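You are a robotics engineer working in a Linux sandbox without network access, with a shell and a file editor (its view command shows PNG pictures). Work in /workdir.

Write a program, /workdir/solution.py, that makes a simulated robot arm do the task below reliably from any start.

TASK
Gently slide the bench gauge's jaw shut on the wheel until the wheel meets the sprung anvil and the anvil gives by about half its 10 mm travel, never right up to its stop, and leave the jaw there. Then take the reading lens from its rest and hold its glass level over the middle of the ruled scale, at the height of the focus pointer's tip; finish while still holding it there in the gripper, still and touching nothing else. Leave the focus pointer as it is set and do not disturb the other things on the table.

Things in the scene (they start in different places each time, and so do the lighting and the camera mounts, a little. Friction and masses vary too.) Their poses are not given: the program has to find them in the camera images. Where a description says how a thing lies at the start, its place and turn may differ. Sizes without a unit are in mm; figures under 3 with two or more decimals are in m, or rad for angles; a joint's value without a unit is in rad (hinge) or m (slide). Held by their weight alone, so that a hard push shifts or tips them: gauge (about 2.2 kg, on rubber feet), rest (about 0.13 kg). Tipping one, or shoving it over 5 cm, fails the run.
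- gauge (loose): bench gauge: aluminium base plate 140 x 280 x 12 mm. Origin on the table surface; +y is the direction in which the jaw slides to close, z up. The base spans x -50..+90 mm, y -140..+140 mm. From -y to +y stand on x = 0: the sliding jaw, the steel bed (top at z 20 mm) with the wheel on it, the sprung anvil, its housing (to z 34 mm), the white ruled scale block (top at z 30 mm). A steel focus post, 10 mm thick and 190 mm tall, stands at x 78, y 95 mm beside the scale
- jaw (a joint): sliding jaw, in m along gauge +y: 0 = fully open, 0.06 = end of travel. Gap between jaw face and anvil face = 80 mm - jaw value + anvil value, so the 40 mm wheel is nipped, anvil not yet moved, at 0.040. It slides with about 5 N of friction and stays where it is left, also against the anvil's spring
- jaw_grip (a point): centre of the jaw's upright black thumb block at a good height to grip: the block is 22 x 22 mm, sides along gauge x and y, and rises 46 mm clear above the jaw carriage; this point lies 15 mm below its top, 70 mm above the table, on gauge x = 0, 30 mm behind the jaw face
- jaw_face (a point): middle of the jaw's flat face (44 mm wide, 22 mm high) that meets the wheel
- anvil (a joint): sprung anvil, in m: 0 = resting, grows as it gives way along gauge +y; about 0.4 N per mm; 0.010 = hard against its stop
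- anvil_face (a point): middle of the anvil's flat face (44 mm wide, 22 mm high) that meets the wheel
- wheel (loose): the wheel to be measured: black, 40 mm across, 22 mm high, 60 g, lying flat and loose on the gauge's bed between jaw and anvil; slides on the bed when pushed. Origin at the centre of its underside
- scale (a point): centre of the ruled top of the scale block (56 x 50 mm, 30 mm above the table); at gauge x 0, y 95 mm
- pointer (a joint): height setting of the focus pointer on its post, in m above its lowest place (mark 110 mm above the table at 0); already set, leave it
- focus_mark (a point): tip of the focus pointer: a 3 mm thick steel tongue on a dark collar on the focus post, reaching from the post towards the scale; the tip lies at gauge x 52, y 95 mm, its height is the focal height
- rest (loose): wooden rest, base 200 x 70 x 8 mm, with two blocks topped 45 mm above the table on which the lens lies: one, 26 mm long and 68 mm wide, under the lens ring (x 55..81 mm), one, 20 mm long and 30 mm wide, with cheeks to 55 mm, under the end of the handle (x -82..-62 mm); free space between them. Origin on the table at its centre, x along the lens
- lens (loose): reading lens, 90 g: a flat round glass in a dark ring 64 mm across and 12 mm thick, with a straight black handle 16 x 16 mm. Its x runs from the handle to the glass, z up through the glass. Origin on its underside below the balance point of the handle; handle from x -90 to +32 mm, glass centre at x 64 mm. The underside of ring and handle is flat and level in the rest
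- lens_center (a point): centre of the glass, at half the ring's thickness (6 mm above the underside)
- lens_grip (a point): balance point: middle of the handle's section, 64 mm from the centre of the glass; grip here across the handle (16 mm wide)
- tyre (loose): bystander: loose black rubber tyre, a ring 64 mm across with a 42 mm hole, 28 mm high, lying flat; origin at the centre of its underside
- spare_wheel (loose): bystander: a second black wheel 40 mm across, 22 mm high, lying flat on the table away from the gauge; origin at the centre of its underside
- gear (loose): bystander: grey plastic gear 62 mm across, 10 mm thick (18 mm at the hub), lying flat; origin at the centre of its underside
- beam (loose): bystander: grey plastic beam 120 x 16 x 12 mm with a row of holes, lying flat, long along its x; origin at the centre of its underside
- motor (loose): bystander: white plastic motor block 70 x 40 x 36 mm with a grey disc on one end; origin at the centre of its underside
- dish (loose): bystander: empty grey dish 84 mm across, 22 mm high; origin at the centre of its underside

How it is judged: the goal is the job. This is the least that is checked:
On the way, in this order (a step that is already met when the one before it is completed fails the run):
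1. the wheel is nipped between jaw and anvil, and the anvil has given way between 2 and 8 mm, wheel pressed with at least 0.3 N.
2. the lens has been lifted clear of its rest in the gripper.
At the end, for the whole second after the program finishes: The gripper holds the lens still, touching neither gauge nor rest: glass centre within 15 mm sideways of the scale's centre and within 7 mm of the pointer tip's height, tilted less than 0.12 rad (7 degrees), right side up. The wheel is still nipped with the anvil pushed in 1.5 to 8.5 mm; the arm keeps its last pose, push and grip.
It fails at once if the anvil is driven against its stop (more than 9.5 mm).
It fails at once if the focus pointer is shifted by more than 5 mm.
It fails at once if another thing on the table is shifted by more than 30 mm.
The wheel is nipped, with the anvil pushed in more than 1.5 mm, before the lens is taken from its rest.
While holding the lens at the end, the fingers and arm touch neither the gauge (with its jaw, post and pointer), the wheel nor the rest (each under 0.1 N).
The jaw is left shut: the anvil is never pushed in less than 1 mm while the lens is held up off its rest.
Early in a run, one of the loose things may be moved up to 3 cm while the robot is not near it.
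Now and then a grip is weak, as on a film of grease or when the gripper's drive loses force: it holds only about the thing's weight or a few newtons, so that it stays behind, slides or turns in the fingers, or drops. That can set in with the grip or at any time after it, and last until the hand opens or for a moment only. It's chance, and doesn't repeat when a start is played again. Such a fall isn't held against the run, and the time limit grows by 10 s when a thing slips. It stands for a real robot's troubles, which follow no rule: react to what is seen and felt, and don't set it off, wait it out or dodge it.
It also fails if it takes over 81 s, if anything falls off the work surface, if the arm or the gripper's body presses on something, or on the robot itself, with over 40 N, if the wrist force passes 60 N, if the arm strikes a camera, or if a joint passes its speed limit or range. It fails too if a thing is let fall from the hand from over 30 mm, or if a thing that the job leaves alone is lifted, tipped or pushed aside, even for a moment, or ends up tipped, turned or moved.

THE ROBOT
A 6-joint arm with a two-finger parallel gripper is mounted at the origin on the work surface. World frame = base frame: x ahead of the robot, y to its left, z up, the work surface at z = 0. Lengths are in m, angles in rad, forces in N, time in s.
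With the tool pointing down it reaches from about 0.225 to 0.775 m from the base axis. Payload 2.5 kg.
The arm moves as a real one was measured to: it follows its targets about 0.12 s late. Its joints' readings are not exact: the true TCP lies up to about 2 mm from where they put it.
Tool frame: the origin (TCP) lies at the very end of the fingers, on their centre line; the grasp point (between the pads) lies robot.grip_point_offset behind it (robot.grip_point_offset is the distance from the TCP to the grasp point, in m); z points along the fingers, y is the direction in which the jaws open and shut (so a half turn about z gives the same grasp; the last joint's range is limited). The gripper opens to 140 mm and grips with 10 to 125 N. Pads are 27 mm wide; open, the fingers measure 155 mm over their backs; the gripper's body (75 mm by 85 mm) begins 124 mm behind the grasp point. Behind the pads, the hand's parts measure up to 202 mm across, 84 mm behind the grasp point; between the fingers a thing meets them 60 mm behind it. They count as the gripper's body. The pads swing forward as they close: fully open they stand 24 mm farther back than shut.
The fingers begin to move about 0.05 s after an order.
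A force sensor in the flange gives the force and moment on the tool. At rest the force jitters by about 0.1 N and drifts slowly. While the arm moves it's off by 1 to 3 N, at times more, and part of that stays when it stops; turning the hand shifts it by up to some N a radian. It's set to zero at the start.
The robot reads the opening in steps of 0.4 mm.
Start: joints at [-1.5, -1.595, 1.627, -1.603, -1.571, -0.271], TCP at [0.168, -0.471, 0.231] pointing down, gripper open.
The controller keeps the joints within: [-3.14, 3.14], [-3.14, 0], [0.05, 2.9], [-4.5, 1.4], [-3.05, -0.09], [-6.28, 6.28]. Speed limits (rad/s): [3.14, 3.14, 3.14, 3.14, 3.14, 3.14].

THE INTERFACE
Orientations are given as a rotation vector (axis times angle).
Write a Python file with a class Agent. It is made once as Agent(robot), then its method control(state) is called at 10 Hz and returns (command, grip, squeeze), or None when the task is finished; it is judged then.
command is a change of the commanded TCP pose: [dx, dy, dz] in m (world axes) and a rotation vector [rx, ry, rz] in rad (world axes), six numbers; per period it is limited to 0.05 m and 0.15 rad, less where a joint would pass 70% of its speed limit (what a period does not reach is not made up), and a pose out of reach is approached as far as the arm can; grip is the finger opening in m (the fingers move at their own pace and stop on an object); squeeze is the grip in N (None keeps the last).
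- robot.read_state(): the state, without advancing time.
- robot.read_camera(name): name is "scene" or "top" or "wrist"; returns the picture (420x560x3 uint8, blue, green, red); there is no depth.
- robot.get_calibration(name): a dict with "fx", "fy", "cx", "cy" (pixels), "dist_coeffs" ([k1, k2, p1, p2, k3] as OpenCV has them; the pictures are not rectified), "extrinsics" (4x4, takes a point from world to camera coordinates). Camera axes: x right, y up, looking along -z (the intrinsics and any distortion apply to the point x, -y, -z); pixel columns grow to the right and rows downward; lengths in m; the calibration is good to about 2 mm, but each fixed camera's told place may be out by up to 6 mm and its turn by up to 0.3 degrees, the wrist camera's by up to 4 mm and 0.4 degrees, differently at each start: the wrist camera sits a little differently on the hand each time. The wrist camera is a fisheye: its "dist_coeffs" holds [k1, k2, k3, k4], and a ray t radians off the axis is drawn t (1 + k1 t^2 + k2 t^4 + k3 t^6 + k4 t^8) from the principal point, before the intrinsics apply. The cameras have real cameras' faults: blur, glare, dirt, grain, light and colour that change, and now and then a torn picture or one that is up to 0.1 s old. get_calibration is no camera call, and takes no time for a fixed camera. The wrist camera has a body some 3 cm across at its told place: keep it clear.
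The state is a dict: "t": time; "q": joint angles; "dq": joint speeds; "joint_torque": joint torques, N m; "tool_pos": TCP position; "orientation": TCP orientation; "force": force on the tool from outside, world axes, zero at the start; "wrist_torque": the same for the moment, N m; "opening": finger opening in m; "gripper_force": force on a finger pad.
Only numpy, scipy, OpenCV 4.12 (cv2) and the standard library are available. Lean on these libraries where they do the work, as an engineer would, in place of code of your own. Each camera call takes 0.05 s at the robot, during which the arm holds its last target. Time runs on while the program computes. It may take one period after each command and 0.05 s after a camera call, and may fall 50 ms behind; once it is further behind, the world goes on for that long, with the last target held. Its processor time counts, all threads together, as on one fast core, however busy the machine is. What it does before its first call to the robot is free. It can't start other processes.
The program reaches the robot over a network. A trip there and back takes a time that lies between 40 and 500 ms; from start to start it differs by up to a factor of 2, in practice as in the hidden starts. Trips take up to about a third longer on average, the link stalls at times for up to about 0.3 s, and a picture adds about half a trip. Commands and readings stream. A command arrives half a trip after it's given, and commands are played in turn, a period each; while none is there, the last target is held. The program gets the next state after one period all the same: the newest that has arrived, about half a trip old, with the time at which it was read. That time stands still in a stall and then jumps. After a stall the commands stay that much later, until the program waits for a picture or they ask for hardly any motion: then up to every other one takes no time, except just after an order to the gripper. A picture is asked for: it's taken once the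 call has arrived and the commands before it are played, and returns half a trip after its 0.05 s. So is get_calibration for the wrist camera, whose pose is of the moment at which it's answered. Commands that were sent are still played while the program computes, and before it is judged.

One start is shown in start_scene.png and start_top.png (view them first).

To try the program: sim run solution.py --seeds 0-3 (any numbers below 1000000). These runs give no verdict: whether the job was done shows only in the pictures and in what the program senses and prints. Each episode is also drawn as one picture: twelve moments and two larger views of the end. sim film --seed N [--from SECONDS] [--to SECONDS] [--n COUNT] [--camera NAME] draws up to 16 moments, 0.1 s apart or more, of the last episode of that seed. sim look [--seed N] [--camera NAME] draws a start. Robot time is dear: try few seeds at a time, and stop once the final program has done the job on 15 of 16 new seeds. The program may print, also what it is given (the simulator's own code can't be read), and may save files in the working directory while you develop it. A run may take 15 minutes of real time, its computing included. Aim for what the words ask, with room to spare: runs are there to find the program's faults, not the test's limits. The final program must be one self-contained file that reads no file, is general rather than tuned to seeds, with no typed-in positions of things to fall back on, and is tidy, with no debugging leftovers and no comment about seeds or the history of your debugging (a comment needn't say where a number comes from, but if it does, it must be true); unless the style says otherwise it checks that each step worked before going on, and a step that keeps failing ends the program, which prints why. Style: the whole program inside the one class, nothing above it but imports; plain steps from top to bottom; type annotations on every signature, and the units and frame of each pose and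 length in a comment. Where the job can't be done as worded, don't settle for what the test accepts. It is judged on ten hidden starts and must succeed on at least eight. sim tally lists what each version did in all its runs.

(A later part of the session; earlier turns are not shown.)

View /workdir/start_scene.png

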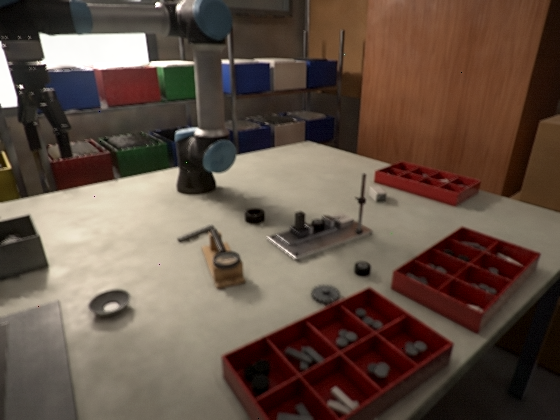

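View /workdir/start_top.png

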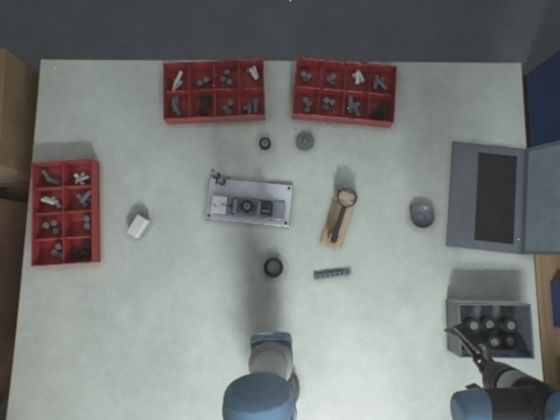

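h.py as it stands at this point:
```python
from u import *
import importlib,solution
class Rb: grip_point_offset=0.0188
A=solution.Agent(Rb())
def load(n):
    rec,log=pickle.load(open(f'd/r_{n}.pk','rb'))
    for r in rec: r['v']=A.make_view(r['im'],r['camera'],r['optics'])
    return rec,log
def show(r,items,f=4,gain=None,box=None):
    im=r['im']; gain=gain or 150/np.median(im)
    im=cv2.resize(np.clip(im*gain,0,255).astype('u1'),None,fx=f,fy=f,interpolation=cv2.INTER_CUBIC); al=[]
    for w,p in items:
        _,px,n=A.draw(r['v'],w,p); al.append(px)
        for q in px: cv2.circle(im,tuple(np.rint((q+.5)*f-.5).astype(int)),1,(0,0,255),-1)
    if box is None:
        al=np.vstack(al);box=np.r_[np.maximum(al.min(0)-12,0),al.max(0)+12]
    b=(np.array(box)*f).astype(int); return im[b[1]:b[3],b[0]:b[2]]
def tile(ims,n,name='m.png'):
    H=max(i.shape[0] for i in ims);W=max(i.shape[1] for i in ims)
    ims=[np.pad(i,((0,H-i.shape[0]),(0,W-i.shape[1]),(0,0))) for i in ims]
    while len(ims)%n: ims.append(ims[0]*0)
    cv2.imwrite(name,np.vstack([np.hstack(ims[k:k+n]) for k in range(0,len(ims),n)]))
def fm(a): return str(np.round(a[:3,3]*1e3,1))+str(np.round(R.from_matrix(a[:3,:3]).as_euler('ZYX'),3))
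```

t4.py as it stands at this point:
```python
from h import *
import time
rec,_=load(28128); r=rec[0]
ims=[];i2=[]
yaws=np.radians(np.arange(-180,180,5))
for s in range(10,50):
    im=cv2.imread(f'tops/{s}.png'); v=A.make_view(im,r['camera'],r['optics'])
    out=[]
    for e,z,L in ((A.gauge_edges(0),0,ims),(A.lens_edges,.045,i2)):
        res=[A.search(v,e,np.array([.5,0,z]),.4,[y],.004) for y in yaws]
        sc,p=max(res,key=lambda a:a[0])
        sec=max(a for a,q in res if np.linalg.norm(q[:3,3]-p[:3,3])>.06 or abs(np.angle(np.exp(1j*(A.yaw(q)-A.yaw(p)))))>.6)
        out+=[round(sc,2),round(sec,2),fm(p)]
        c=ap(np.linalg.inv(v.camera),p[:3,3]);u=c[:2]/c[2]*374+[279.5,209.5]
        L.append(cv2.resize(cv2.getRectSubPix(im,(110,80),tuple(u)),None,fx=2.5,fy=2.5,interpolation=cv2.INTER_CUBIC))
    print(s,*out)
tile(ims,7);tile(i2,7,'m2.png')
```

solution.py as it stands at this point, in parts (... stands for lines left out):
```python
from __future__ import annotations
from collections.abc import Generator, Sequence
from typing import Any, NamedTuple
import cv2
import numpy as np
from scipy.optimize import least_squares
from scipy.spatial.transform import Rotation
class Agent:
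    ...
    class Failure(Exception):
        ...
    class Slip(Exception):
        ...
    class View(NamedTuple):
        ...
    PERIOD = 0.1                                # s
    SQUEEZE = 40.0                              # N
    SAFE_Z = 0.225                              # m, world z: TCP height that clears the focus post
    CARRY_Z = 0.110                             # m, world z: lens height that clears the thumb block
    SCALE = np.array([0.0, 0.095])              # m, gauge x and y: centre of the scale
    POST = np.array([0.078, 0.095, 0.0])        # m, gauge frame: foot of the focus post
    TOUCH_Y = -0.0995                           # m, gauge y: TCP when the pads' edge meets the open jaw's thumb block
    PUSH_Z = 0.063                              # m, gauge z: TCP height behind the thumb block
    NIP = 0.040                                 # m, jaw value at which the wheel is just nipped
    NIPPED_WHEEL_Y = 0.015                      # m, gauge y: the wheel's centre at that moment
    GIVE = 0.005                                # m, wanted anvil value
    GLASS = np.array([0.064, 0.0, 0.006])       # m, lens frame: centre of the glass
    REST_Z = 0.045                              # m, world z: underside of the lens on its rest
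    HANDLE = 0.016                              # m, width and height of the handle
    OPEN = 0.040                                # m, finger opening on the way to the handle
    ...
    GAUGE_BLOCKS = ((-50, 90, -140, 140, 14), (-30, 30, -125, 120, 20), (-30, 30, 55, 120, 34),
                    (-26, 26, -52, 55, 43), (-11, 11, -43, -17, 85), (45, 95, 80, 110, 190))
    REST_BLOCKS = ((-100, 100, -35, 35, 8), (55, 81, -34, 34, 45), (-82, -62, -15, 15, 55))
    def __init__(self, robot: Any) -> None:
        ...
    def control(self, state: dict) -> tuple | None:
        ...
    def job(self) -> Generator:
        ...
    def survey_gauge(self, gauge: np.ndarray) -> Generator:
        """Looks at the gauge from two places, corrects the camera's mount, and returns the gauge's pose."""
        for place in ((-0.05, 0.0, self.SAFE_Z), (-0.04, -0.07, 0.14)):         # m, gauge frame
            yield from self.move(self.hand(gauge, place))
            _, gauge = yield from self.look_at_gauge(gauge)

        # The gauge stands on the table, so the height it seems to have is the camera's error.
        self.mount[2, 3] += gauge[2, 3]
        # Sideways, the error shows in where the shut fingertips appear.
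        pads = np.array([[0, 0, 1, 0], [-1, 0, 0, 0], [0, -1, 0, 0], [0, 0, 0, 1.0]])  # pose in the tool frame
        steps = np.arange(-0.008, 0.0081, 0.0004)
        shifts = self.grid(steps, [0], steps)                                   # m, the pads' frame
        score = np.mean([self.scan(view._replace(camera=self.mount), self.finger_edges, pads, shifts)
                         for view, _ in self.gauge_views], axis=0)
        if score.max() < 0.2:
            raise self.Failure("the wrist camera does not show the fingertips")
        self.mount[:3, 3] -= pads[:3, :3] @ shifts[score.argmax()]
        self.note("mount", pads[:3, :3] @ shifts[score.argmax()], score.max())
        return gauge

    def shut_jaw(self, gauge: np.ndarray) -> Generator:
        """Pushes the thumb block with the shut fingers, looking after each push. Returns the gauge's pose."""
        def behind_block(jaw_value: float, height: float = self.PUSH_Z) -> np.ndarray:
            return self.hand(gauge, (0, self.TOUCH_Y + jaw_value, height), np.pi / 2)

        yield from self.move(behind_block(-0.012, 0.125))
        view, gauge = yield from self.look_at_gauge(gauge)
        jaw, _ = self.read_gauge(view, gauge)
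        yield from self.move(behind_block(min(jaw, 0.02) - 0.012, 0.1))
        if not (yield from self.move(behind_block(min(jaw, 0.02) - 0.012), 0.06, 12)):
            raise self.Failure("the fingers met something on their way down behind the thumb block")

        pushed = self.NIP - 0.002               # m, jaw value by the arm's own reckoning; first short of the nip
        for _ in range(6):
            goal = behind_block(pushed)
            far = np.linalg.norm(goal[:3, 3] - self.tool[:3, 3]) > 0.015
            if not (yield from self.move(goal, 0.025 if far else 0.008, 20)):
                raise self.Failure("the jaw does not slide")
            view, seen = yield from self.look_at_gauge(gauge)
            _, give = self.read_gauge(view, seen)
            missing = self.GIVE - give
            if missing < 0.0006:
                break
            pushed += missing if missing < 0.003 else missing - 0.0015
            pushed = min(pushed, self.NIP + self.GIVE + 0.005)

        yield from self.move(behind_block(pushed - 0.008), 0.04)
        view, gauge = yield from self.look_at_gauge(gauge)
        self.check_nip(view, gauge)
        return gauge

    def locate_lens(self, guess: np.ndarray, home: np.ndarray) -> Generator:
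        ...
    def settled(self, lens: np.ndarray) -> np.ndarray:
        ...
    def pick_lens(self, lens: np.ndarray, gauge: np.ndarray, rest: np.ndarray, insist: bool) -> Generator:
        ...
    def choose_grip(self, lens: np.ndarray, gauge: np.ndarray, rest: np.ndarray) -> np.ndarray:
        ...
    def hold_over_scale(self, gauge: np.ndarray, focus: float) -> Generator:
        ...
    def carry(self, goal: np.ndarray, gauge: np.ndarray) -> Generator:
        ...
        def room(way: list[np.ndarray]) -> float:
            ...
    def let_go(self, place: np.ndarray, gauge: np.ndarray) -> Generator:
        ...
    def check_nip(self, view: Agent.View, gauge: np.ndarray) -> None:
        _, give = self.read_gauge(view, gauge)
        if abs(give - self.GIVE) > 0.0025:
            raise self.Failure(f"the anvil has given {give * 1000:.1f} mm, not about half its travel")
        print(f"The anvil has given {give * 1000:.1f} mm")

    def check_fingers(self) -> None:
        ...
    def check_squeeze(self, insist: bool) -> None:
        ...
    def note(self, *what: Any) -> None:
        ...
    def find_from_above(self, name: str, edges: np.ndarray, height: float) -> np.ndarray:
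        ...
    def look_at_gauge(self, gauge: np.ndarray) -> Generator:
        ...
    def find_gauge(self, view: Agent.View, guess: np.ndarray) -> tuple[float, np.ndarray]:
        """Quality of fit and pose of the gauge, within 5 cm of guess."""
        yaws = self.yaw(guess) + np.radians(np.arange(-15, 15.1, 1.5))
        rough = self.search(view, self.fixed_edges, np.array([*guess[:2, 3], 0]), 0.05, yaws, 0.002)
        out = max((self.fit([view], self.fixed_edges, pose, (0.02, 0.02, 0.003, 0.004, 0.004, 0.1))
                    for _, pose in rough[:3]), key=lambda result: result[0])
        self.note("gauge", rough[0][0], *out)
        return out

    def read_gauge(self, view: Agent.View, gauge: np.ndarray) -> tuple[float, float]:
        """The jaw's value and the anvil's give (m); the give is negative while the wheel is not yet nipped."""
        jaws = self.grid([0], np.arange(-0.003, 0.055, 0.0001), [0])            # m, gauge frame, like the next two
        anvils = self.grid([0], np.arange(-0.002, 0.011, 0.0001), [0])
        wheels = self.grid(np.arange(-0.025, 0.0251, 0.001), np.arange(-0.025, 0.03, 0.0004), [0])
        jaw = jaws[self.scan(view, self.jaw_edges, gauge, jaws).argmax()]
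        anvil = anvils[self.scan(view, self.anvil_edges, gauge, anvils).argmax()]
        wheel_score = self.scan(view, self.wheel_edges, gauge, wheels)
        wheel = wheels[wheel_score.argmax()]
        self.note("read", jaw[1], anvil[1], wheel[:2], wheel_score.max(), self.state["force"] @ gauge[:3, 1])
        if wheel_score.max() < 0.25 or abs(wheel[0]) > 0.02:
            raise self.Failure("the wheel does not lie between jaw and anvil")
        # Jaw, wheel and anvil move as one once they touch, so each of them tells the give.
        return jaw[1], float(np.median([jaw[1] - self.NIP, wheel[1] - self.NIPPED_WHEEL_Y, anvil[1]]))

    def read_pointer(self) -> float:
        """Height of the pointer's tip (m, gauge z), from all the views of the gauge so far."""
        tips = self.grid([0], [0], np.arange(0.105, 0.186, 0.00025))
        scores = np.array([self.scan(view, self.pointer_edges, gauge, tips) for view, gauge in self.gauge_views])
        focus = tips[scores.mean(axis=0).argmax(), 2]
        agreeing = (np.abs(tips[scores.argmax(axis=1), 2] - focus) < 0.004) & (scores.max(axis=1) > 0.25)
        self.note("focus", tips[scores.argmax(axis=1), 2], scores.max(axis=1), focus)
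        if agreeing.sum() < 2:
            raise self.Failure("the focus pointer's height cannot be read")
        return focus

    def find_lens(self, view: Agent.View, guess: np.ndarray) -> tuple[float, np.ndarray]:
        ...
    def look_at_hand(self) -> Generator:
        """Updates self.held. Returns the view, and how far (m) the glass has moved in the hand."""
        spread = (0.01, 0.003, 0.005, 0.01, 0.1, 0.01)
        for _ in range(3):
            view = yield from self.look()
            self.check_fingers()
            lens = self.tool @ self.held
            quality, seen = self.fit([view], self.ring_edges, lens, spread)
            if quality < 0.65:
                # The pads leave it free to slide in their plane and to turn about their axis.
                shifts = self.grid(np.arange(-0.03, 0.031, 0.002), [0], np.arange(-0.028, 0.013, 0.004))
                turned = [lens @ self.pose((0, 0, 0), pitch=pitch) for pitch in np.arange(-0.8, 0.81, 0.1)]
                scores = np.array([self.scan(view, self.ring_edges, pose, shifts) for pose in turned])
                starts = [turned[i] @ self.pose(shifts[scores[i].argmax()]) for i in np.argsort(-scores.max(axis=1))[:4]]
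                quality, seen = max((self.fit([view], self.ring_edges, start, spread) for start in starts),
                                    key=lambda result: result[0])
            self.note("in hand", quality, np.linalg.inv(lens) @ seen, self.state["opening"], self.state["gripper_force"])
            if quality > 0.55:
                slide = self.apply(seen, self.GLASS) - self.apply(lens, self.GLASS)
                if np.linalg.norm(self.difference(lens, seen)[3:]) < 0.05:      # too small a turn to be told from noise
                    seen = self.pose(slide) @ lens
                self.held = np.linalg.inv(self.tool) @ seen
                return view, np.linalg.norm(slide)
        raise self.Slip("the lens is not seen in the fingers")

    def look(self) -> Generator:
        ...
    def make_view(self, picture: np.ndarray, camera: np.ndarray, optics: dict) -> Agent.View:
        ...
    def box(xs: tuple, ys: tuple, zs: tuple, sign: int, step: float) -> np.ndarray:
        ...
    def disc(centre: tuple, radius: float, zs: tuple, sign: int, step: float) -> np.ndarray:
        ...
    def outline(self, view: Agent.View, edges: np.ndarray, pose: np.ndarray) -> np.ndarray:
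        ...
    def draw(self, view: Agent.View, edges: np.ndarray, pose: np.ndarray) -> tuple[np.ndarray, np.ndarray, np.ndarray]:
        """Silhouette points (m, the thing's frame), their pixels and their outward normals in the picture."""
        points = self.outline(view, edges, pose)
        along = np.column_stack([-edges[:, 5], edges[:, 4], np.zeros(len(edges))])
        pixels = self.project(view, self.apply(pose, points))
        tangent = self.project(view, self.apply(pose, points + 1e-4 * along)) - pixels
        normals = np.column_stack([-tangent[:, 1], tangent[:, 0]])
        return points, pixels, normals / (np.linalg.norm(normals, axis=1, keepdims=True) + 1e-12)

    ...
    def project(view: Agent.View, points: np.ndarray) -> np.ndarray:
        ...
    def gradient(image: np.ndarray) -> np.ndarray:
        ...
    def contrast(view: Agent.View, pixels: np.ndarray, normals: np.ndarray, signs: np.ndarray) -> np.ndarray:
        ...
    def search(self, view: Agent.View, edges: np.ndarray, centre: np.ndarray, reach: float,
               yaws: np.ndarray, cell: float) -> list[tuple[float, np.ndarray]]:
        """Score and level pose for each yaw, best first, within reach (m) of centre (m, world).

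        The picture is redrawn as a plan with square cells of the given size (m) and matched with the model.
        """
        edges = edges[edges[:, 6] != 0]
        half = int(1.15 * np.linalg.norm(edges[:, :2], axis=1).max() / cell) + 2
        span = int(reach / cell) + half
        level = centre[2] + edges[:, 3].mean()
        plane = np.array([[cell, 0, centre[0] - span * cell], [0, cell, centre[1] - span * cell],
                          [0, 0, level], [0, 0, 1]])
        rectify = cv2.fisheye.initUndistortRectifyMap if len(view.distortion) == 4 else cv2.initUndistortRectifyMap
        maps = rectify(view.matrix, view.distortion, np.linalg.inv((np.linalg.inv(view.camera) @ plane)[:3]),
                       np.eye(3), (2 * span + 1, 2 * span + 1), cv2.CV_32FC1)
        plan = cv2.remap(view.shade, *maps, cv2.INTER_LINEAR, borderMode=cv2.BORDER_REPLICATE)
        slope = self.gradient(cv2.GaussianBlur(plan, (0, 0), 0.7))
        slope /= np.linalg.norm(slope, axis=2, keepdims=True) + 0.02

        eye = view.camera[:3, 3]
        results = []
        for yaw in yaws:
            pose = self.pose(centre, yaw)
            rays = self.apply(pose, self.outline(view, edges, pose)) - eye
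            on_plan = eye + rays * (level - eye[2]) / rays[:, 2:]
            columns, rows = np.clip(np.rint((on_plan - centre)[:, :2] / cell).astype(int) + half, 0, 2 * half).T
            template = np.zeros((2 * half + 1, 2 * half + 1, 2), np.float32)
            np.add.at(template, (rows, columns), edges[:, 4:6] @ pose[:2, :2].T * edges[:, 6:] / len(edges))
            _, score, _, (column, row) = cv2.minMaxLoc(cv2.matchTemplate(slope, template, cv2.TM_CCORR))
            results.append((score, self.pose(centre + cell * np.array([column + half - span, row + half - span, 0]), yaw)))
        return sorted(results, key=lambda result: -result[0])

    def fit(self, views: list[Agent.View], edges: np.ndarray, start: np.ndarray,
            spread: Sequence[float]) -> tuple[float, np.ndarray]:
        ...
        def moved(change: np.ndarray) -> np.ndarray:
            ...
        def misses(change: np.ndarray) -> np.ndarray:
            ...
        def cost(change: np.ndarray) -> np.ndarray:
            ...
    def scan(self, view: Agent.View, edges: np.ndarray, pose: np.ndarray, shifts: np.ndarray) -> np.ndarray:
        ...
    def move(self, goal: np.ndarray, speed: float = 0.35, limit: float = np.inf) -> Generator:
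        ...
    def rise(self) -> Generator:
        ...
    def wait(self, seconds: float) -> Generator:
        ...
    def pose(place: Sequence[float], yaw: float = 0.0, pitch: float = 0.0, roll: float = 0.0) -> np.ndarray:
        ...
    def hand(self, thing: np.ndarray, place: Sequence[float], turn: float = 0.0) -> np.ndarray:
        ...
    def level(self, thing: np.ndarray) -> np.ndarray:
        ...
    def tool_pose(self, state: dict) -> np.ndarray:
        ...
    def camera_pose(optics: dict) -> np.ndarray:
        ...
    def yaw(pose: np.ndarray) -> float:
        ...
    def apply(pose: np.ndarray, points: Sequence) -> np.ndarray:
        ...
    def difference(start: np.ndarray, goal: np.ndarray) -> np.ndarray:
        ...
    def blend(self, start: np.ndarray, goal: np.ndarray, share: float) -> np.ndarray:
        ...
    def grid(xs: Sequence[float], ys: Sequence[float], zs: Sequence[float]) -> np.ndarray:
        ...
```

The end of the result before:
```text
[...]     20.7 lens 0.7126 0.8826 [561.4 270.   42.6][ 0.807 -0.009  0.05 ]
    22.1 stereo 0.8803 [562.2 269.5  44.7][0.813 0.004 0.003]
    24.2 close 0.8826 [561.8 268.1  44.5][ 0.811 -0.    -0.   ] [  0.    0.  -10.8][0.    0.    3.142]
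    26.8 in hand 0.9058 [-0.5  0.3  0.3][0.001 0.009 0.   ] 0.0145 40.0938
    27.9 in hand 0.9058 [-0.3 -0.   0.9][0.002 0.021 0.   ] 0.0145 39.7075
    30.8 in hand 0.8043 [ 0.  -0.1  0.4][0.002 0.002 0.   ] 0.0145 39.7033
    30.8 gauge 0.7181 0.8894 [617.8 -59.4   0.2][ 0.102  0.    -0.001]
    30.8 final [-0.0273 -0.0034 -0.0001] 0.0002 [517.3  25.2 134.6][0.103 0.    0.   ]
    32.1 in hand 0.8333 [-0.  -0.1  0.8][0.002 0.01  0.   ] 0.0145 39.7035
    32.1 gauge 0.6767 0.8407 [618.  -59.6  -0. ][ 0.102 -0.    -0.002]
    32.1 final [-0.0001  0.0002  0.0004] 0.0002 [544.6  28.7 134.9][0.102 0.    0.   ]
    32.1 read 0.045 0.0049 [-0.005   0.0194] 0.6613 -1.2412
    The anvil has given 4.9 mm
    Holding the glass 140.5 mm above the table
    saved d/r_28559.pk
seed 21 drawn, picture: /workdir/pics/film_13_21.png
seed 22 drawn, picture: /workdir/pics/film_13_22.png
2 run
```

```bash
cd /workdir; cat > t9.py <<'E'
from h import *
import sys
ims=[]
for n in sys.argv[1:]:
    rec,log=load(n); r=rec[-1]; v=r['v']
    tool=r['tool']; glass=ap(tool,[.064,0,-0.0168])
    def pj(P):
        E=np.linalg.inv(v.camera); return cv2.projectPoints(np.array(P,float).reshape(-1,3),cv2.Rodrigues(E[:3,:3])[0],E[:3,3],v.matrix,v.distortion)[0].reshape(-1,2)
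    c=pj(glass)[0]; f=8
    im=cv2.resize(cv2.getRectSubPix(r['im'],(80,70),tuple(c)),None,fx=f,fy=f,interpolation=cv2.INTER_CUBIC)
    im=np.clip(im*(170/np.median(im)),0,255).astype('u1')
    for P in [glass+tool[:3,0]*d for d in (-.032,0,.032,.052,.078)]+[glass+tool[:3,1]*d for d in (-.032,.032)]:
        q=(pj(P)[0]-c+[40,35])*f; cv2.circle(im,tuple(q.astype(int)),3,(0,0,255),-1)
    ims.append(im)
tile(ims,3)
E
python3 t9.py 79416 1933 28559
cat > inj.py <<'E'

_Rec = Agent
class Agent(_Rec):
    n=0; left=0; done=False
    def control(self,state):
        out=super().control(state)
        if out is None: return None
        if self.held is not None and not self.done:
            self.n+=1
            if self.n==DROP_AT: self.left=DROP_FOR; self.done=True; print('INJECT',state['t'],state['tool_pos'])
        if self.left>0:
            self.left-=1; return out[0],0.03,out[2]
        return out
E
run(){ (cat solution.py tail.py; echo "DROP_AT=$2; DROP_FOR=${3:-3}"; cat inj.py) > devi.py; sim run devi.py --seeds $1 | cut -c1-170 | awk '/^seed|peaks|INJECT/{print} /INJECT/{p=1;next} p&&!/^seed/'; }
declare -f run > fn.sh; run 23 36; run 24 56
```

View /workdir/m.png

```text
seed 23: ran (47.03 s, 2.45 s of it while the program computed)
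  peaks (forces smoothed over 0.04 s; joint_speed as a share of its limit): {'wrist_N': 8.14, 'joint_speed': 0.36}
    INJECT 31.3083 [0.50351223 0.07175192 0.10720919]
    Slip: the fingers are empty
    34.2 lens 0.1784 0.2394 [517.9 216.4  58.5][-0.271  0.322 -0.   ]
    34.2 lens 0.6324 0.8638 [473.3  78.8  11.8][-0.523 -0.057  0.009]
    35.8 stereo 0.8944 [473.4  79.5  13.3][-0.516 -0.101  0.047]
    37.8 close 0.7793 [472.5  78.5  14.2][-0.517 -0.102  0.   ] [ 0.   0.  -6.8][0.    0.    3.142]
    40.4 in hand 0.6884 [ 0.3 -0.2  2.4][ 0.003 -0.008  0.001] 0.0145 39.4953
    41.5 in hand 0.7754 [-0.4 -0.1 -0. ][0.002 0.019 0.001] 0.0145 38.8403
    44.1 in hand 0.8986 [-0.  -0.   1.6][0.002 0.031 0.002] 0.0145 38.8451
    44.1 gauge 0.6537 0.8982 [572.  163.9  -0.2][-0.227  0.001  0.   ]
    44.1 final [-0.025   0.0056  0.0001] 0.0004 [506.  276.3 125.4][-0.226  0.     0.   ]
    45.4 in hand 0.8841 [-0.1 -0.1  1.6][0.002 0.021 0.002] 0.0145 38.846
    45.4 gauge 0.582 0.7699 [572.  163.7   0.1][-0.226 -0.     0.001]
    45.4 final [ 0.0001  0.0001 -0.    ] 0.0003 [531.  270.8 125.6][-0.227  0.     0.   ]
    45.4 read 0.0449 0.0064 [-0.001   0.0194] 0.656 1.9978
    The anvil has given 4.9 mm
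    Holding the glass 131.5 mm above the table
    saved d/r_11002.pk
seed 23 drawn, picture: /workdir/pics/film_14_23.png
1 run
seed 24: ran (58.6 s, 2.83 s of it while the program computed)
  peaks (forces smoothed over 0.04 s; joint_speed as a share of its limit): {'wrist_N': 8.1, 'joint_speed': 0.48}
    INJECT 43.0917 [ 0.3883345  -0.19147326  0.12931996]
    Slip: the fingers are empty
    46.8 lens 0.5338 0.8685 [ 379.6 -183.5   13.2][ 0.181 -0.135 -0.085]
    48.2 stereo 0.9225 [ 380.3 -184.3   14.7][ 0.178 -0.151 -0.166]
    50.3 close 0.8967 [ 378.7 -183.8   13.7][ 0.172 -0.151  0.   ] [ 0.   0.  -7.8][0.    0.    3.142]
    52.8 in hand 0.913 [-0.2  0.2  1.5][-0.006  0.007 -0.002] 0.0149 38.8415
    54.0 in hand 0.9203 [-0.3  0.7  0.1][-0.005  0.011 -0.002] 0.0145 38.8206
    55.7 in hand 0.9493 [0.  0.2 0.9][-0.003  0.022 -0.002] 0.0145 38.8213
    55.7 gauge 0.6809 0.8363 [ 480.6 -284.    -0.7][ 0.01  -0.    -0.001]
    55.7 final [-0.0274 -0.0015 -0.0004] 0.0006 [ 388.3 -191.1  138.7][0.009 0.    0.   ]
    56.9 in hand 0.942 [-0.1  0.2  1.5][-0.003  0.025 -0.002] 0.0145 38.8256
    56.9 gauge 0.6257 0.792 [ 480.5 -284.2   -0.6][ 0.009 -0.    -0.   ]
    56.9 final [ 0.0001  0.0002 -0.0001] 0.0001 [ 415.7 -189.6  139. ][0.01 0.   0.  ]
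    56.9 read 0.045 0.0049 [-0.001   0.0198] 0.6688 -1.145
    The anvil has given 4.9 mm
    Holding the glass 145.8 mm above the table
    saved d/r_3692.pk
seed 24 drawn, picture: /workdir/pics/film_15_24.png
1 run
```

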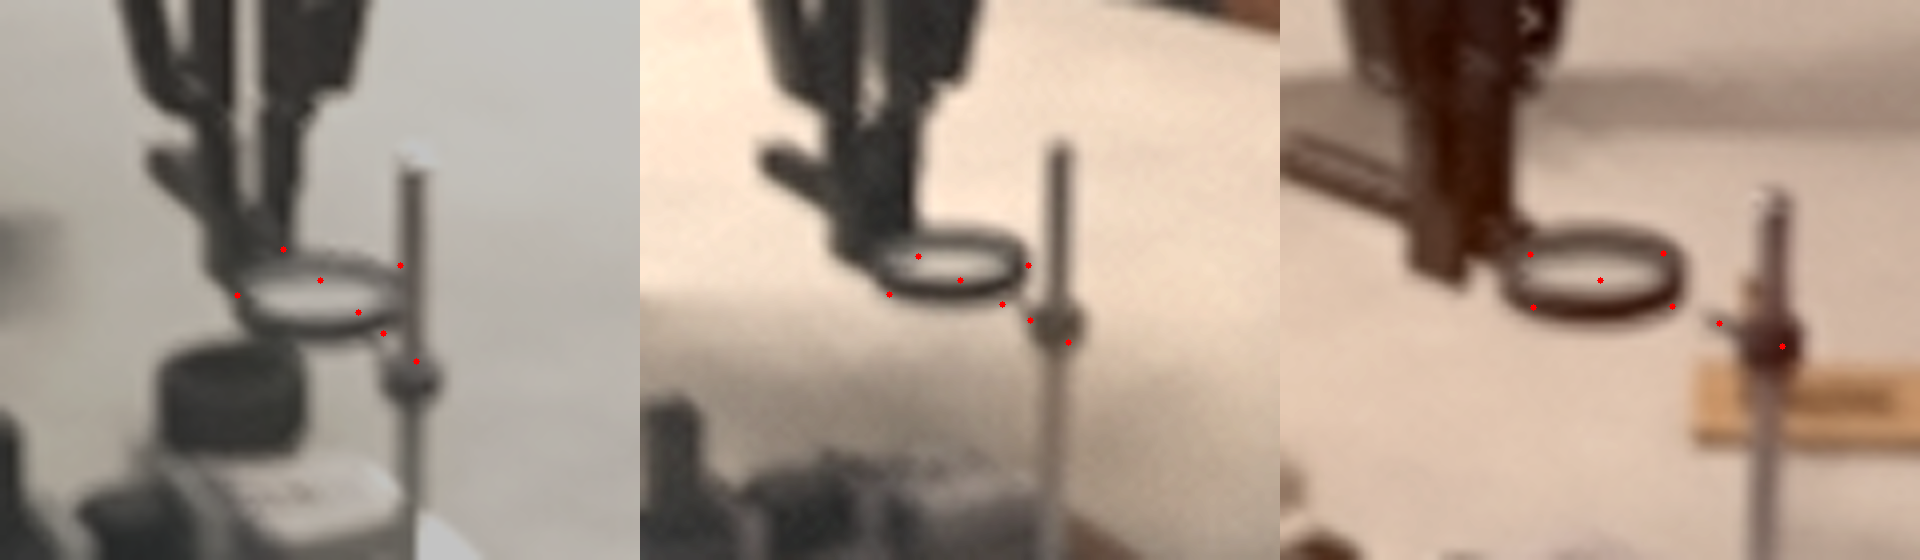

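```bash
cd /workdir; python3 -c "
from h import *
rec,log=load(3692)
p=None
for s,t,o in log:
  k=(round(s['opening'],3),round(s['gripper_force']/3),o)
  if k!=p and s['t']>20: print(round(s['t'],1),s['tool_pos'],s['opening'],round(s['gripper_force'],1),o)
  p=k
"; sim film --seed 24 --from 26 --to 56 --n 16
```

View /workdir/pics/film_15_24.png

```text
28.4 [0.6454 0.1298 0.0349] 0.039911 0.0 0.0
28.5 [0.6454 0.1298 0.0343] 0.019769000000000002 0.0 0.0
28.6 [0.6455 0.1298 0.0344] 0.014547000000000001 40.2 0.0
28.8 [0.6455 0.1298 0.0344] 0.015666 11.6 0.0
28.9 [0.6455 0.1298 0.0343] 0.016039 3.7 0.0
29.6 [0.6455 0.1299 0.0343] 0.016039 3.6 0.04
29.6 [0.6454 0.1298 0.0342] 0.036181 0.0 0.04
29.8 [0.6454 0.1298 0.0342] 0.039911 0.0 0.04
37.3 [0.646  0.1304 0.0348] 0.039911 0.0 0.0
37.4 [0.646  0.1304 0.0343] 0.021634 0.0 0.0
37.5 [0.6462 0.1304 0.0344] 0.014547000000000001 40.3 0.0
43.5 [ 0.3892 -0.1915  0.1294] 0.029467 0.0 0.0
43.6 [ 0.3922 -0.1914  0.1294] 0.029840000000000002 0.0 0.0
43.9 [ 0.4041 -0.1908  0.1294] 0.009698 0.0 0.0
44.0 [ 0.4101 -0.1905  0.1294] 0.0 0.0 0.0
44.6 [ 0.4159 -0.1902  0.1293] 0.0 0.0 0.04
44.7 [ 0.4159 -0.1902  0.1293] 0.020142 0.0 0.04
44.8 [ 0.4159 -0.1902  0.1293] 0.039538000000000004 0.0 0.04
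51.9 [ 0.3797 -0.1836  0.0076] 0.039911 0.0 0.0
52.0 [ 0.3798 -0.1835  0.0071] 0.019769000000000002 0.0 0.0
52.1 [ 0.3801 -0.1839  0.0072] 0.014920000000000001 38.8 0.0
picture: /workdir/pics/part_0_24.png
```

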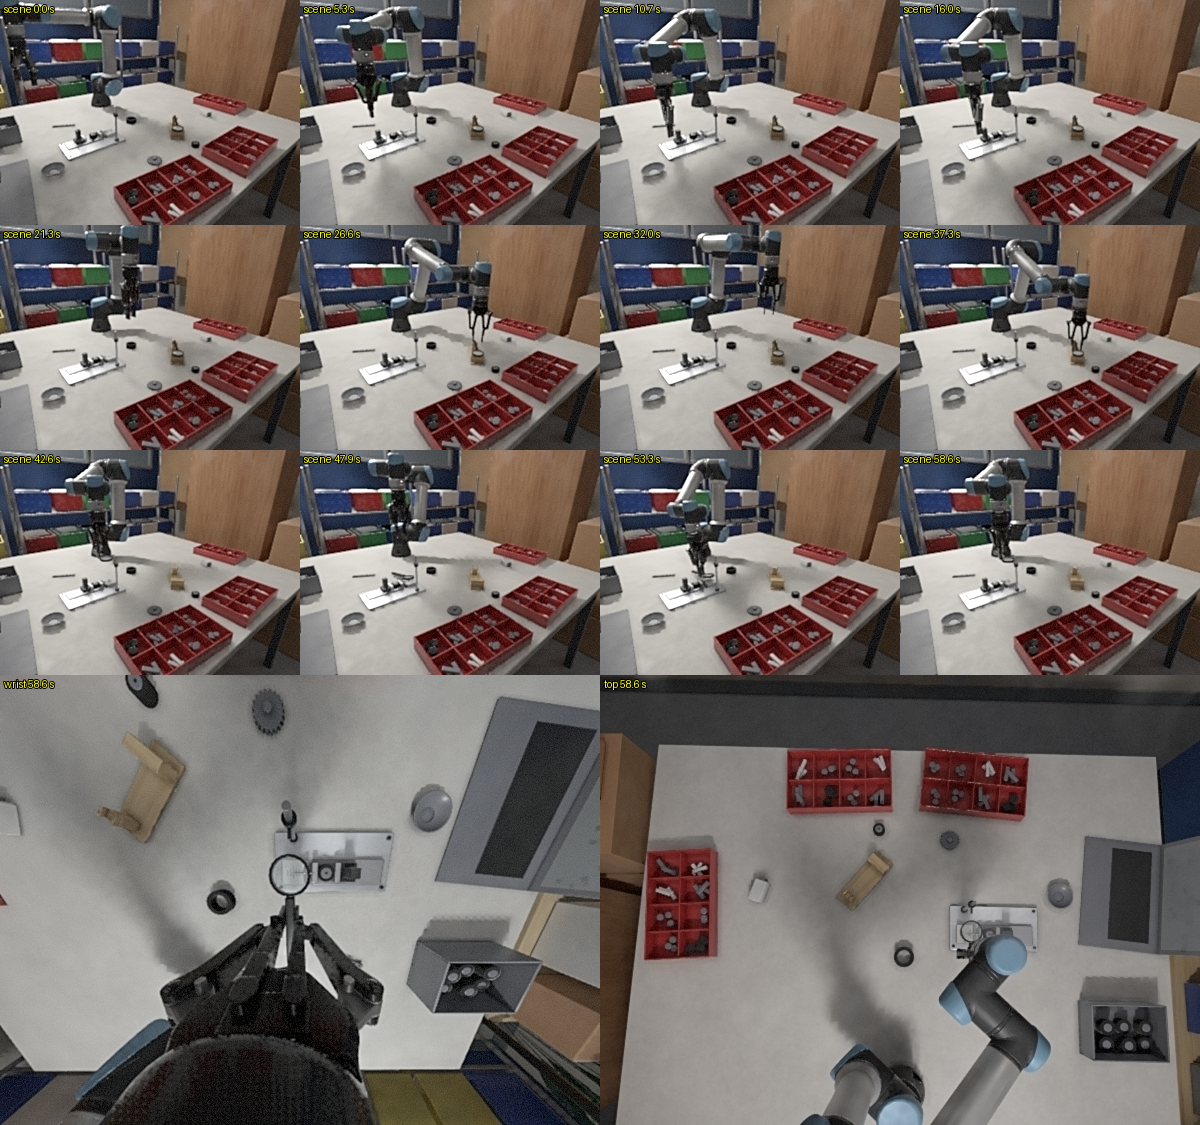

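```bash
cd /workdir; . fn.sh; run 26 26; run 27 36;  sed -i 's/return out\[0\],0.03,out\[2\]/return out[0],(0.03 if DROP_FOR==3 else 0.0175),out[2]/' inj.py; run 28 5 4
```

```text
seed 26: ran (48.74 s, 1.81 s of it while the program computed)
  peaks (forces smoothed over 0.04 s; joint_speed as a share of its limit): {'wrist_N': 8.03, 'joint_speed': 0.36}
    INJECT 31.4917 [ 0.5215405  -0.17317474  0.10126734]
    Slip: the fingers are empty
    34.5 lens 0.2708 0.939 [ 521.8 -113.9   -2.4][-0.167 -0.039 -0.071]
    35.7 stereo 0.9507 [ 521.9 -113.8   -2.2][-0.165 -0.011 -0.063]
    37.9 close 0.9437 [ 521.5 -114.3   -0.5][-0.168 -0.    -0.   ] [0.  0.  4.2][0.    0.    3.142]
    40.2 in hand 0.8986 [ 0.1 -0.   0.1][0.001 0.012 0.001] 0.0134 42.4924
    41.3 in hand 0.913 [-0.4  0.2  1.3][-0.002  0.027  0.001] 0.0134 41.9718
    45.9 in hand 0.8116 [-0.2  0.1  1.6][-0.     0.041  0.   ] 0.0134 41.9118
    45.9 gauge 0.6979 0.7434 [501.3 296.6  -2.5][ 0.129 -0.     0.002]
    45.9 final [-0.025  -0.0046  0.0006] 0.0011 [400.6 378.1 127.5][0.127 0.    0.   ]
    47.0 in hand 0.8841 [-0.2  0.   2.2][-0.002  0.03  -0.   ] 0.0134 41.9138
    47.0 gauge 0.6115 0.7257 [501.3 296.5  -2.3][ 0.13  -0.     0.003]
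    47.0 final [ 0.      0.0001 -0.    ] 0.0003 [425.6 382.5 127.2][0.129 0.    0.   ]
    47.0 read 0.0447 0.0047 [-0.002   0.0194] 0.5882 0.7553
    The anvil has given 4.7 mm
    Holding the glass 135.5 mm above the table
    saved d/r_48831.pk
seed 26 drawn, picture: /workdir/pics/film_16_26.png
1 run
seed 27: ran (46.19 s, 2.44 s of it while the program computed)
  peaks (forces smoothed over 0.04 s; joint_speed as a share of its limit): {'wrist_N': 8.77, 'joint_speed': 0.52}
    INJECT 29.95 [0.53982206 0.09025836 0.10591039]
    Slip: the fingers are empty
    33.2 lens 0.1154 0.108 [441.6 -75.7  40.4][-0.302 -0.004  0.013]
    33.2 lens 0.5735 0.7559 [521.4  37.5   2.9][-0.318 -0.055 -0.027]
    35.0 stereo 0.8427 [522.6  39.1  -1. ][-0.302 -0.016  0.024]
    37.2 close 0.8967 [521.4  38.6   0.2][-0.303 -0.    -0.   ] [0.  0.  4.2][0.    0.    3.142]
    39.5 in hand 0.8841 [-0.2  0.1  1.8][0.001 0.02  0.   ] 0.0134 42.3898
    40.6 in hand 0.8913 [-0.5 -0.1  1.3][0.002 0.032 0.001] 0.0134 41.8743
    43.3 in hand 0.8768 [0.1 0.  0.2][0.    0.012 0.   ] 0.0134 41.883
    43.3 gauge 0.7162 0.7699 [ 521.3 -265.9    1. ][-0.098  0.    -0.003]
    43.3 final [-0.0267  0.0029 -0.001 ] 0.0005 [ 440.1 -162.2  124.5][-0.098  0.     0.   ]
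    44.5 in hand 0.8406 [-0.1 -0.   1.2][-0.     0.009  0.001] 0.0134 41.882
    44.5 gauge 0.6238 0.7611 [ 521.3 -266.     1.1][-0.098 -0.    -0.002]
    44.5 final [-0.      0.0001  0.0005] 0.0006 [ 466.8 -165.1  126.1][-0.098  0.     0.   ]
    44.5 read 0.0451 0.0052 [-0.004   0.0198] 0.6599 2.9517
    The anvil has given 5.1 mm
    Holding the glass 130.5 mm above the table
    saved d/r_92889.pk
seed 27 drawn, picture: /workdir/pics/film_17_27.png
1 run
seed 28: ran (44.48 s, 2.02 s of it while the program computed)
  peaks (forces smoothed over 0.04 s; joint_speed as a share of its limit): {'wrist_N': 7.69, 'joint_speed': 0.36}
    INJECT 26.1833 [ 0.65616301 -0.16142179  0.03447982]
    27.4 in hand 0.8551 [-0.  -0.  -6.4][0.002 0.106 0.002] 0.0145 23.4075
    Slip: the lens did not rise with the fingers
    30.5 lens 0.6322 0.8638 [ 658.1 -160.    44.6][ 0.784 -0.029  0.021]
    31.9 stereo 0.8545 [ 657.8 -160.2   45.5][0.779 0.001 0.014]
    33.9 close 0.8169 [ 656.7 -160.8   44.5][ 0.777 -0.    -0.   ] [  0.    0.  -10.8][0.    0.    3.142]
    36.5 in hand 0.8261 [-0.6  0.  -0.4][-0.003 -0.015 -0.   ] 0.0145 40.1114
    37.6 in hand 0.8478 [-0.1  0.2 -0.2][-0.    0.01  0.  ] 0.0145 39.7643
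    41.7 in hand 0.8261 [-0.1  0.   0.8][-0.     0.009  0.001] 0.0145 39.7935
    41.7 gauge 0.7008 0.9027 [546.3 143.   -0.3][-0.275 -0.001  0.   ]
    41.7 final [-0.0255  0.0073  0.0004] 0.0002 [485.  259.  120.8][-0.274  0.     0.   ]
    42.9 in hand 0.8406 [-0.1 -0.   1.8][0.    0.027 0.   ] 0.0145 39.7905
    42.9 gauge 0.6194 0.823 [546.3 142.7  -0.3][-0.275 -0.001  0.002]
    42.9 final [0.0001 0.0003 0.    ] 0.0001 [510.5 251.8 120.5][-0.275  0.     0.   ]
    42.9 read 0.045 0.0053 [0.004  0.0194] 0.2688 0.4331
    The anvil has given 5.0 mm
    Holding the glass 126.8 mm above the table
    saved d/r_643.pk
seed 28 drawn, picture: /workdir/pics/film_18_28.png
1 run
```

```bash
cd /workdir; python3 -c "
from h import *
rec,log=load(643)
ims=[]
for i in (-3,-2,5):
  r=rec[i];q,g=A.find_gauge(r['v'],A.pose((.546,.143,0),-.275))
  ims.append(show(r,[(A.wheel_edges,g@A.pose((.004,.0194 if i<0 else .013,0)))],4,box=(200,40,380,260)))
tile(ims,3)"
```

View /workdir/m.png

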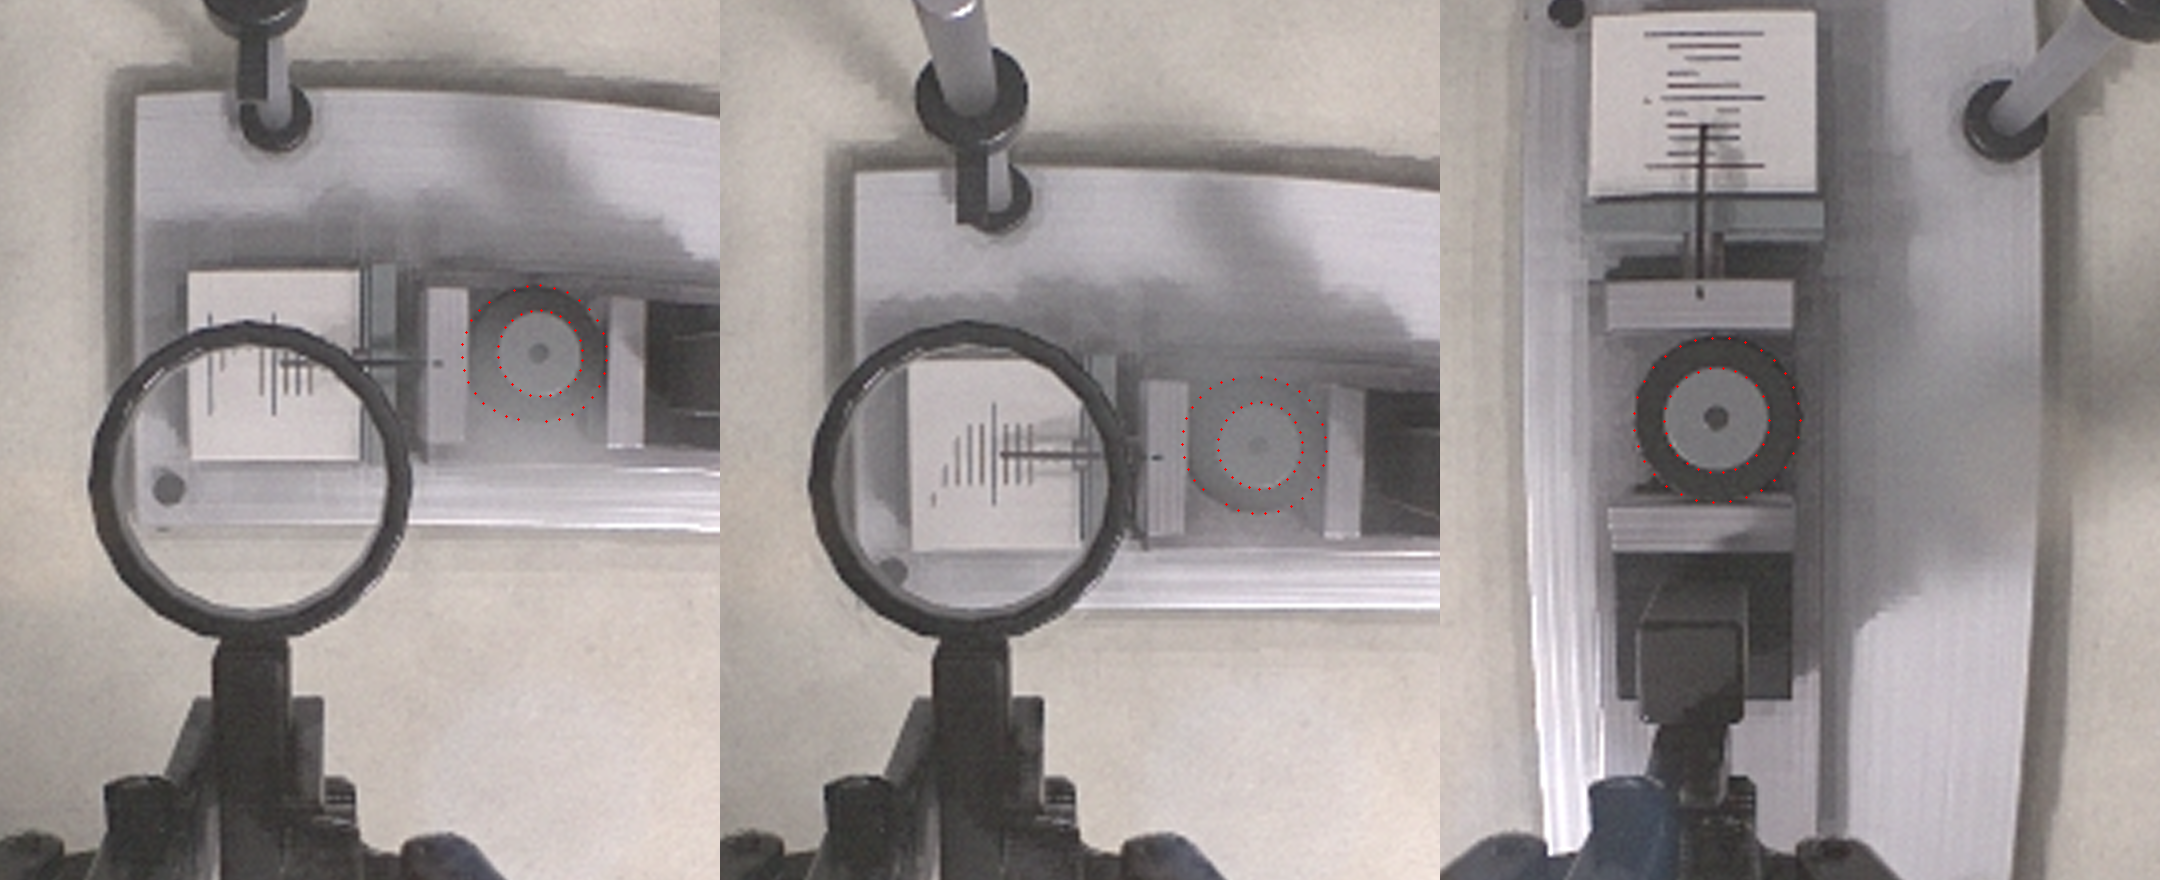

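```bash
cd /workdir; python3 - <<'E'
s=open('solution.py').read()
def rep(a,b):
    global s
    assert a in s,a
    s=s.replace(a,b)
a=s.index("    def read_gauge("); b=s.index("    def read_pointer")
s=s[:a]+'''    def read_give(self, view: Agent.View, gauge: np.ndarray) -> tuple[float, bool]:
        """How far (m) the jaw is past the nip, and whether wheel and anvil are seen to have gone with it."""
        gives = np.arange(-0.012, 0.0105, 0.0001)
        jaw = self.scan(view, self.jaw_edges, gauge, self.grid([0], self.NIP + gives, [0]))
        anvil = self.scan(view, self.anvil_edges, gauge, self.grid([0], np.maximum(gives, 0), [0]))
        places = self.grid(np.arange(-0.02, 0.0201, 0.001), self.NIPPED_WHEEL_Y + gives, [0])  # m, gauge frame
        wheel = self.scan(view, self.wheel_edges, gauge, places).reshape(len(gives), -1).max(axis=1)
        best = np.argmax(jaw + wheel + anvil)
        self.note("read", gives[best], [gives[k.argmax()] for k in (jaw, wheel, anvil)], [k[best] for k in (jaw, wheel, anvil)], anvil[0])
        return gives[best], wheel[best] + anvil[best] - anvil[0] > 0.2

'''+s[b:]
rep('''        _, give = self.read_gauge(view, gauge)
        if abs''','''        give, nipped = self.read_give(view, gauge)
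        if not nipped:
            raise self.Failure("the wheel is not nipped between jaw and anvil")
        if abs''')
rep('''        view, gauge = yield from self.look_at_gauge(gauge)
        jaw, _ = self.read_gauge(view, gauge)
        yield from self.move(behind_block(min(jaw, 0.02) - 0.012, 0.1))
        if not (yield from self.move(behind_block(min(jaw, 0.02) - 0.012), 0.06, 12)):''','''        _, gauge = yield from self.look_at_gauge(gauge)
        yield from self.move(behind_block(-0.01, 0.1))
        if not (yield from self.move(behind_block(-0.01), 0.06, 12)):''')
rep('''            _, give = self.read_gauge(view, seen)
            missing = self.GIVE - give
''','''            missing = self.GIVE - self.read_give(view, seen)[0]
''')
rep("pushed = min(pushed, self.NIP + self.GIVE + 0.005)","pushed = min(pushed, self.NIP + self.GIVE + 0.0025)                 # never near the stop, whatever is seen")
rep("0.025 if far","0.03 if far")
rep("behind_block(-0.012, 0.125)","behind_block(-0.01, 0.125)")
rep("for _, pose in rough[:3]), key","for _, pose in [*rough[:3], (0.0, self.level(guess))]), key")
rep("for start in starts),","for start in [lens, *starts]),")
open('solution.py','w').write(s)
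E
cat > t10.py <<'E'
from h import *
import sys
Y,X=np.mgrid[:420,:560]
def smudge(im,c,r=27):
    a=0.92*np.exp(-(np.hypot(X-c[0],Y-c[1])/r)**3)[...,None]
    out=im*(1-a)+a*cv2.GaussianBlur(im,(0,0),25)+a*np.random.randn(420,560,1)*1.5
    return np.clip(out,0,255).astype('u1')
if __name__=='__main__':
  rec,_=load(28128); r=rec[0]
  yaws=np.radians(np.arange(-180,180,4))
  src=open('solution.py').read()
  for eps in ('0.02','0.008'):
    ns={};exec(src.replace("keepdims=True) + 0.02","keepdims=True) + "+eps),ns);B=ns['Agent'](Rb())
    for name,e,z in (('g',A.distant_gauge_edges,0),('l',A.lens_edges,.045),('l+r',np.vstack([A.lens_edges,A.box((-100,100),(-35,35),(-45,-37),1,6)]),.045)):
      o=[]
      for s in range(10,50,2):
        im=cv2.imread(f'tops/{s}.png'); v=A.make_view(im,r['camera'],r['optics'])
        res=B.search(v,e,np.array([.5,0,z]),.4,yaws,.004); sc,p=res[0]
        far=lambda q:np.linalg.norm(q[:3,3]-p[:3,3])>.05 or abs(np.angle(np.exp(1j*(A.yaw(q)-A.yaw(p)))))>.3
        sec=max(a for a,q in res if np.linalg.norm(q[:3,3]-p[:3,3])>.05 or abs(np.angle(np.exp(1j*(A.yaw(q)-A.yaw(p)))))>.6)
        c=ap(np.linalg.inv(v.camera),ap(p,(.04,0,0) if z else (0,.07,0)));u=c[:2]/c[2]*374+[279.5,209.5]
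        s2,q=B.search(A.make_view(smudge(im,u),r['camera'],r['optics']),e,np.array([.5,0,z]),.4,yaws,.004)[0]
        o.append((sc,sec,s2,far(q)))
      o=np.array(o);print(eps,name,o.min(0),o.mean(0),o.max(0))
E
OMP_NUM_THREADS=1 python3 t10.py &
cat > t11.py <<'E'
from t10 import *
rng=np.random.default_rng(0)
G={79416:(.461,-.111,-.189),1933:(.472,.086,-.24),643:(.546,.143,-.275),48889:(.511,-.123,-.108),51604:(.504,.118,-.2)}
for n,(x,y,w) in G.items():
    rec,_=load(n); g0=A.pose((x,y,0),w)
    for i in (2,4,6,len(rec)-2):
        r=rec[i];q0,g=A.find_gauge(r['v'],g0);gv=A.read_give(r['v'],g)[0];o=[]
        for P in [(0,.12,.03),(0,.095,.03),(0,.06,.03),(0,.035,.04),(0,.02,.04),(0,0,.04),(.04,.1,.02)]:
            v=A.make_view(smudge(r['im'],A.project(r['v'],ap(g,np.array([P])))[0]),r['camera'],r['optics'])
            q,h=A.find_gauge(v,A.pose((.012,.01,0))@g0);a,ok=A.read_give(v,h);o.append((q,np.linalg.norm((h-g)[:3,3])*1e3,abs(a-gv)*1e3 if i>4 else 0,ok))
        o=np.array(o);print(n,i,round(q0,2),'minq %.2f dpos %.1f dgive %.1f ok %d'%(o[:,0].min(),o[:,1].max(),o[:,2].max(),o[:,3].min()))
    r=rec[-2];lens=r['tool']@np.linalg.inv(A.pose((0,0,-.0108),roll=np.pi));sp=(0.01, 0.003, 0.005, 0.01, 0.1, 0.01)
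    q0,l=A.fit([r['v']],A.ring_edges,lens,sp);o=[]
    for P in [(.064,0,0),(.09,0,0),(.035,0,0),(.064,.025,0),(.064,-.025,0)]:
        v=A.make_view(smudge(r['im'],A.project(r['v'],ap(l,np.array([P])))[0]),r['camera'],r['optics'])
        q,h=A.fit([v],A.ring_edges,lens,sp);o.append((q,np.linalg.norm(ap(h,A.GLASS)-ap(l,A.GLASS))*1e3,np.linalg.norm(A.difference(h,l)[3:])))
    print('  hand',round(q0,2),np.min(o,0),np.max(o,0))
E
OMP_NUM_THREADS=1 python3 t11.py; wait
```

```text
79416 2 0.87 minq 0.77 dpos 0.4 dgive 0.0 ok 0
79416 4 0.86 minq 0.81 dpos 0.2 dgive 0.0 ok 0
79416 6 0.72 minq 0.69 dpos 0.1 dgive 0.1 ok 1
79416 15 0.73 minq 0.69 dpos 0.1 dgive 0.4 ok 1
  hand 0.9 [0.8478 0.0078 0.0016] [0.8986 0.3909 0.0143]
1933 2 0.8 minq 0.74 dpos 0.5 dgive 0.0 ok 0
1933 4 0.87 minq 0.81 dpos 0.2 dgive 0.0 ok 1
1933 6 0.76 minq 0.69 dpos 0.1 dgive 0.2 ok 1
1933 15 0.73 minq 0.67 dpos 0.3 dgive 1.4 ok 1
  hand 0.84 [0.7899 0.0322 0.0002] [0.8406 0.2314 0.0071]
643 2 0.91 minq 0.88 dpos 0.2 dgive 0.0 ok 0
643 4 0.88 minq 0.85 dpos 0.1 dgive 0.0 ok 1
643 6 0.77 minq 0.74 dpos 0.1 dgive 0.2 ok 1
643 20 0.82 minq 0.79 dpos 0.1 dgive 0.2 ok 1
  hand 0.84 [0.7391 0.0547 0.0004] [0.8551 0.2711 0.0066]
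48889 2 0.96 minq 0.85 dpos 0.4 dgive 0.0 ok 0
48889 4 0.91 minq 0.85 dpos 0.4 dgive 0.0 ok 0
48889 6 0.73 minq 0.65 dpos 0.2 dgive 0.1 ok 1
48889 14 0.78 minq 0.71 dpos 0.3 dgive 0.1 ok 1
  hand 0.93 [0.8913 0.0438 0.0019] [0.9203 0.189  0.0066]
51604 2 0.81 minq 0.74 dpos 0.4 dgive 0.0 ok 0
51604 4 0.86 minq 0.80 dpos 0.2 dgive 0.0 ok 1
51604 6 0.78 minq 0.74 dpos 0.2 dgive 0.1 ok 1
51604 14 0.79 minq 0.75 dpos 0.1 dgive 0.1 ok 1
  hand 0.9 [0.8478 0.0179 0.0001] [0.8986 0.2494 0.0044]
0.02 g [0.349  0.2365 0.2593 0.    ] [0.4798 0.2622 0.3309 0.15  ] [0.5915 0.2883 0.4518 1.    ]
0.02 l [0.5267 0.3109 0.2866 1.    ] [0.5691 0.3413 0.3127 1.    ] [0.6186 0.4097 0.3325 1.    ]
0.02 l+r [0.4974 0.3116 0.2952 1.    ] [0.5472 0.3343 0.3243 1.    ] [0.5962 0.3989 0.3567 1.    ]
0.008 g [0.4257 0.3042 0.3312 0.    ] [0.5861 0.3356 0.4518 0.    ] [0.7093 0.384  0.5981 0.    ]
0.008 l [0.6197 0.3692 0.3521 0.    ] [0.6706 0.4105 0.4016 0.15  ] [0.7252 0.5064 0.4573 1.    ]
0.008 l+r [0.5866 0.3788 0.3785 0.    ] [0.6631 0.4113 0.4063 0.4   ] [0.7259 0.5091 0.453  1.    ]
```

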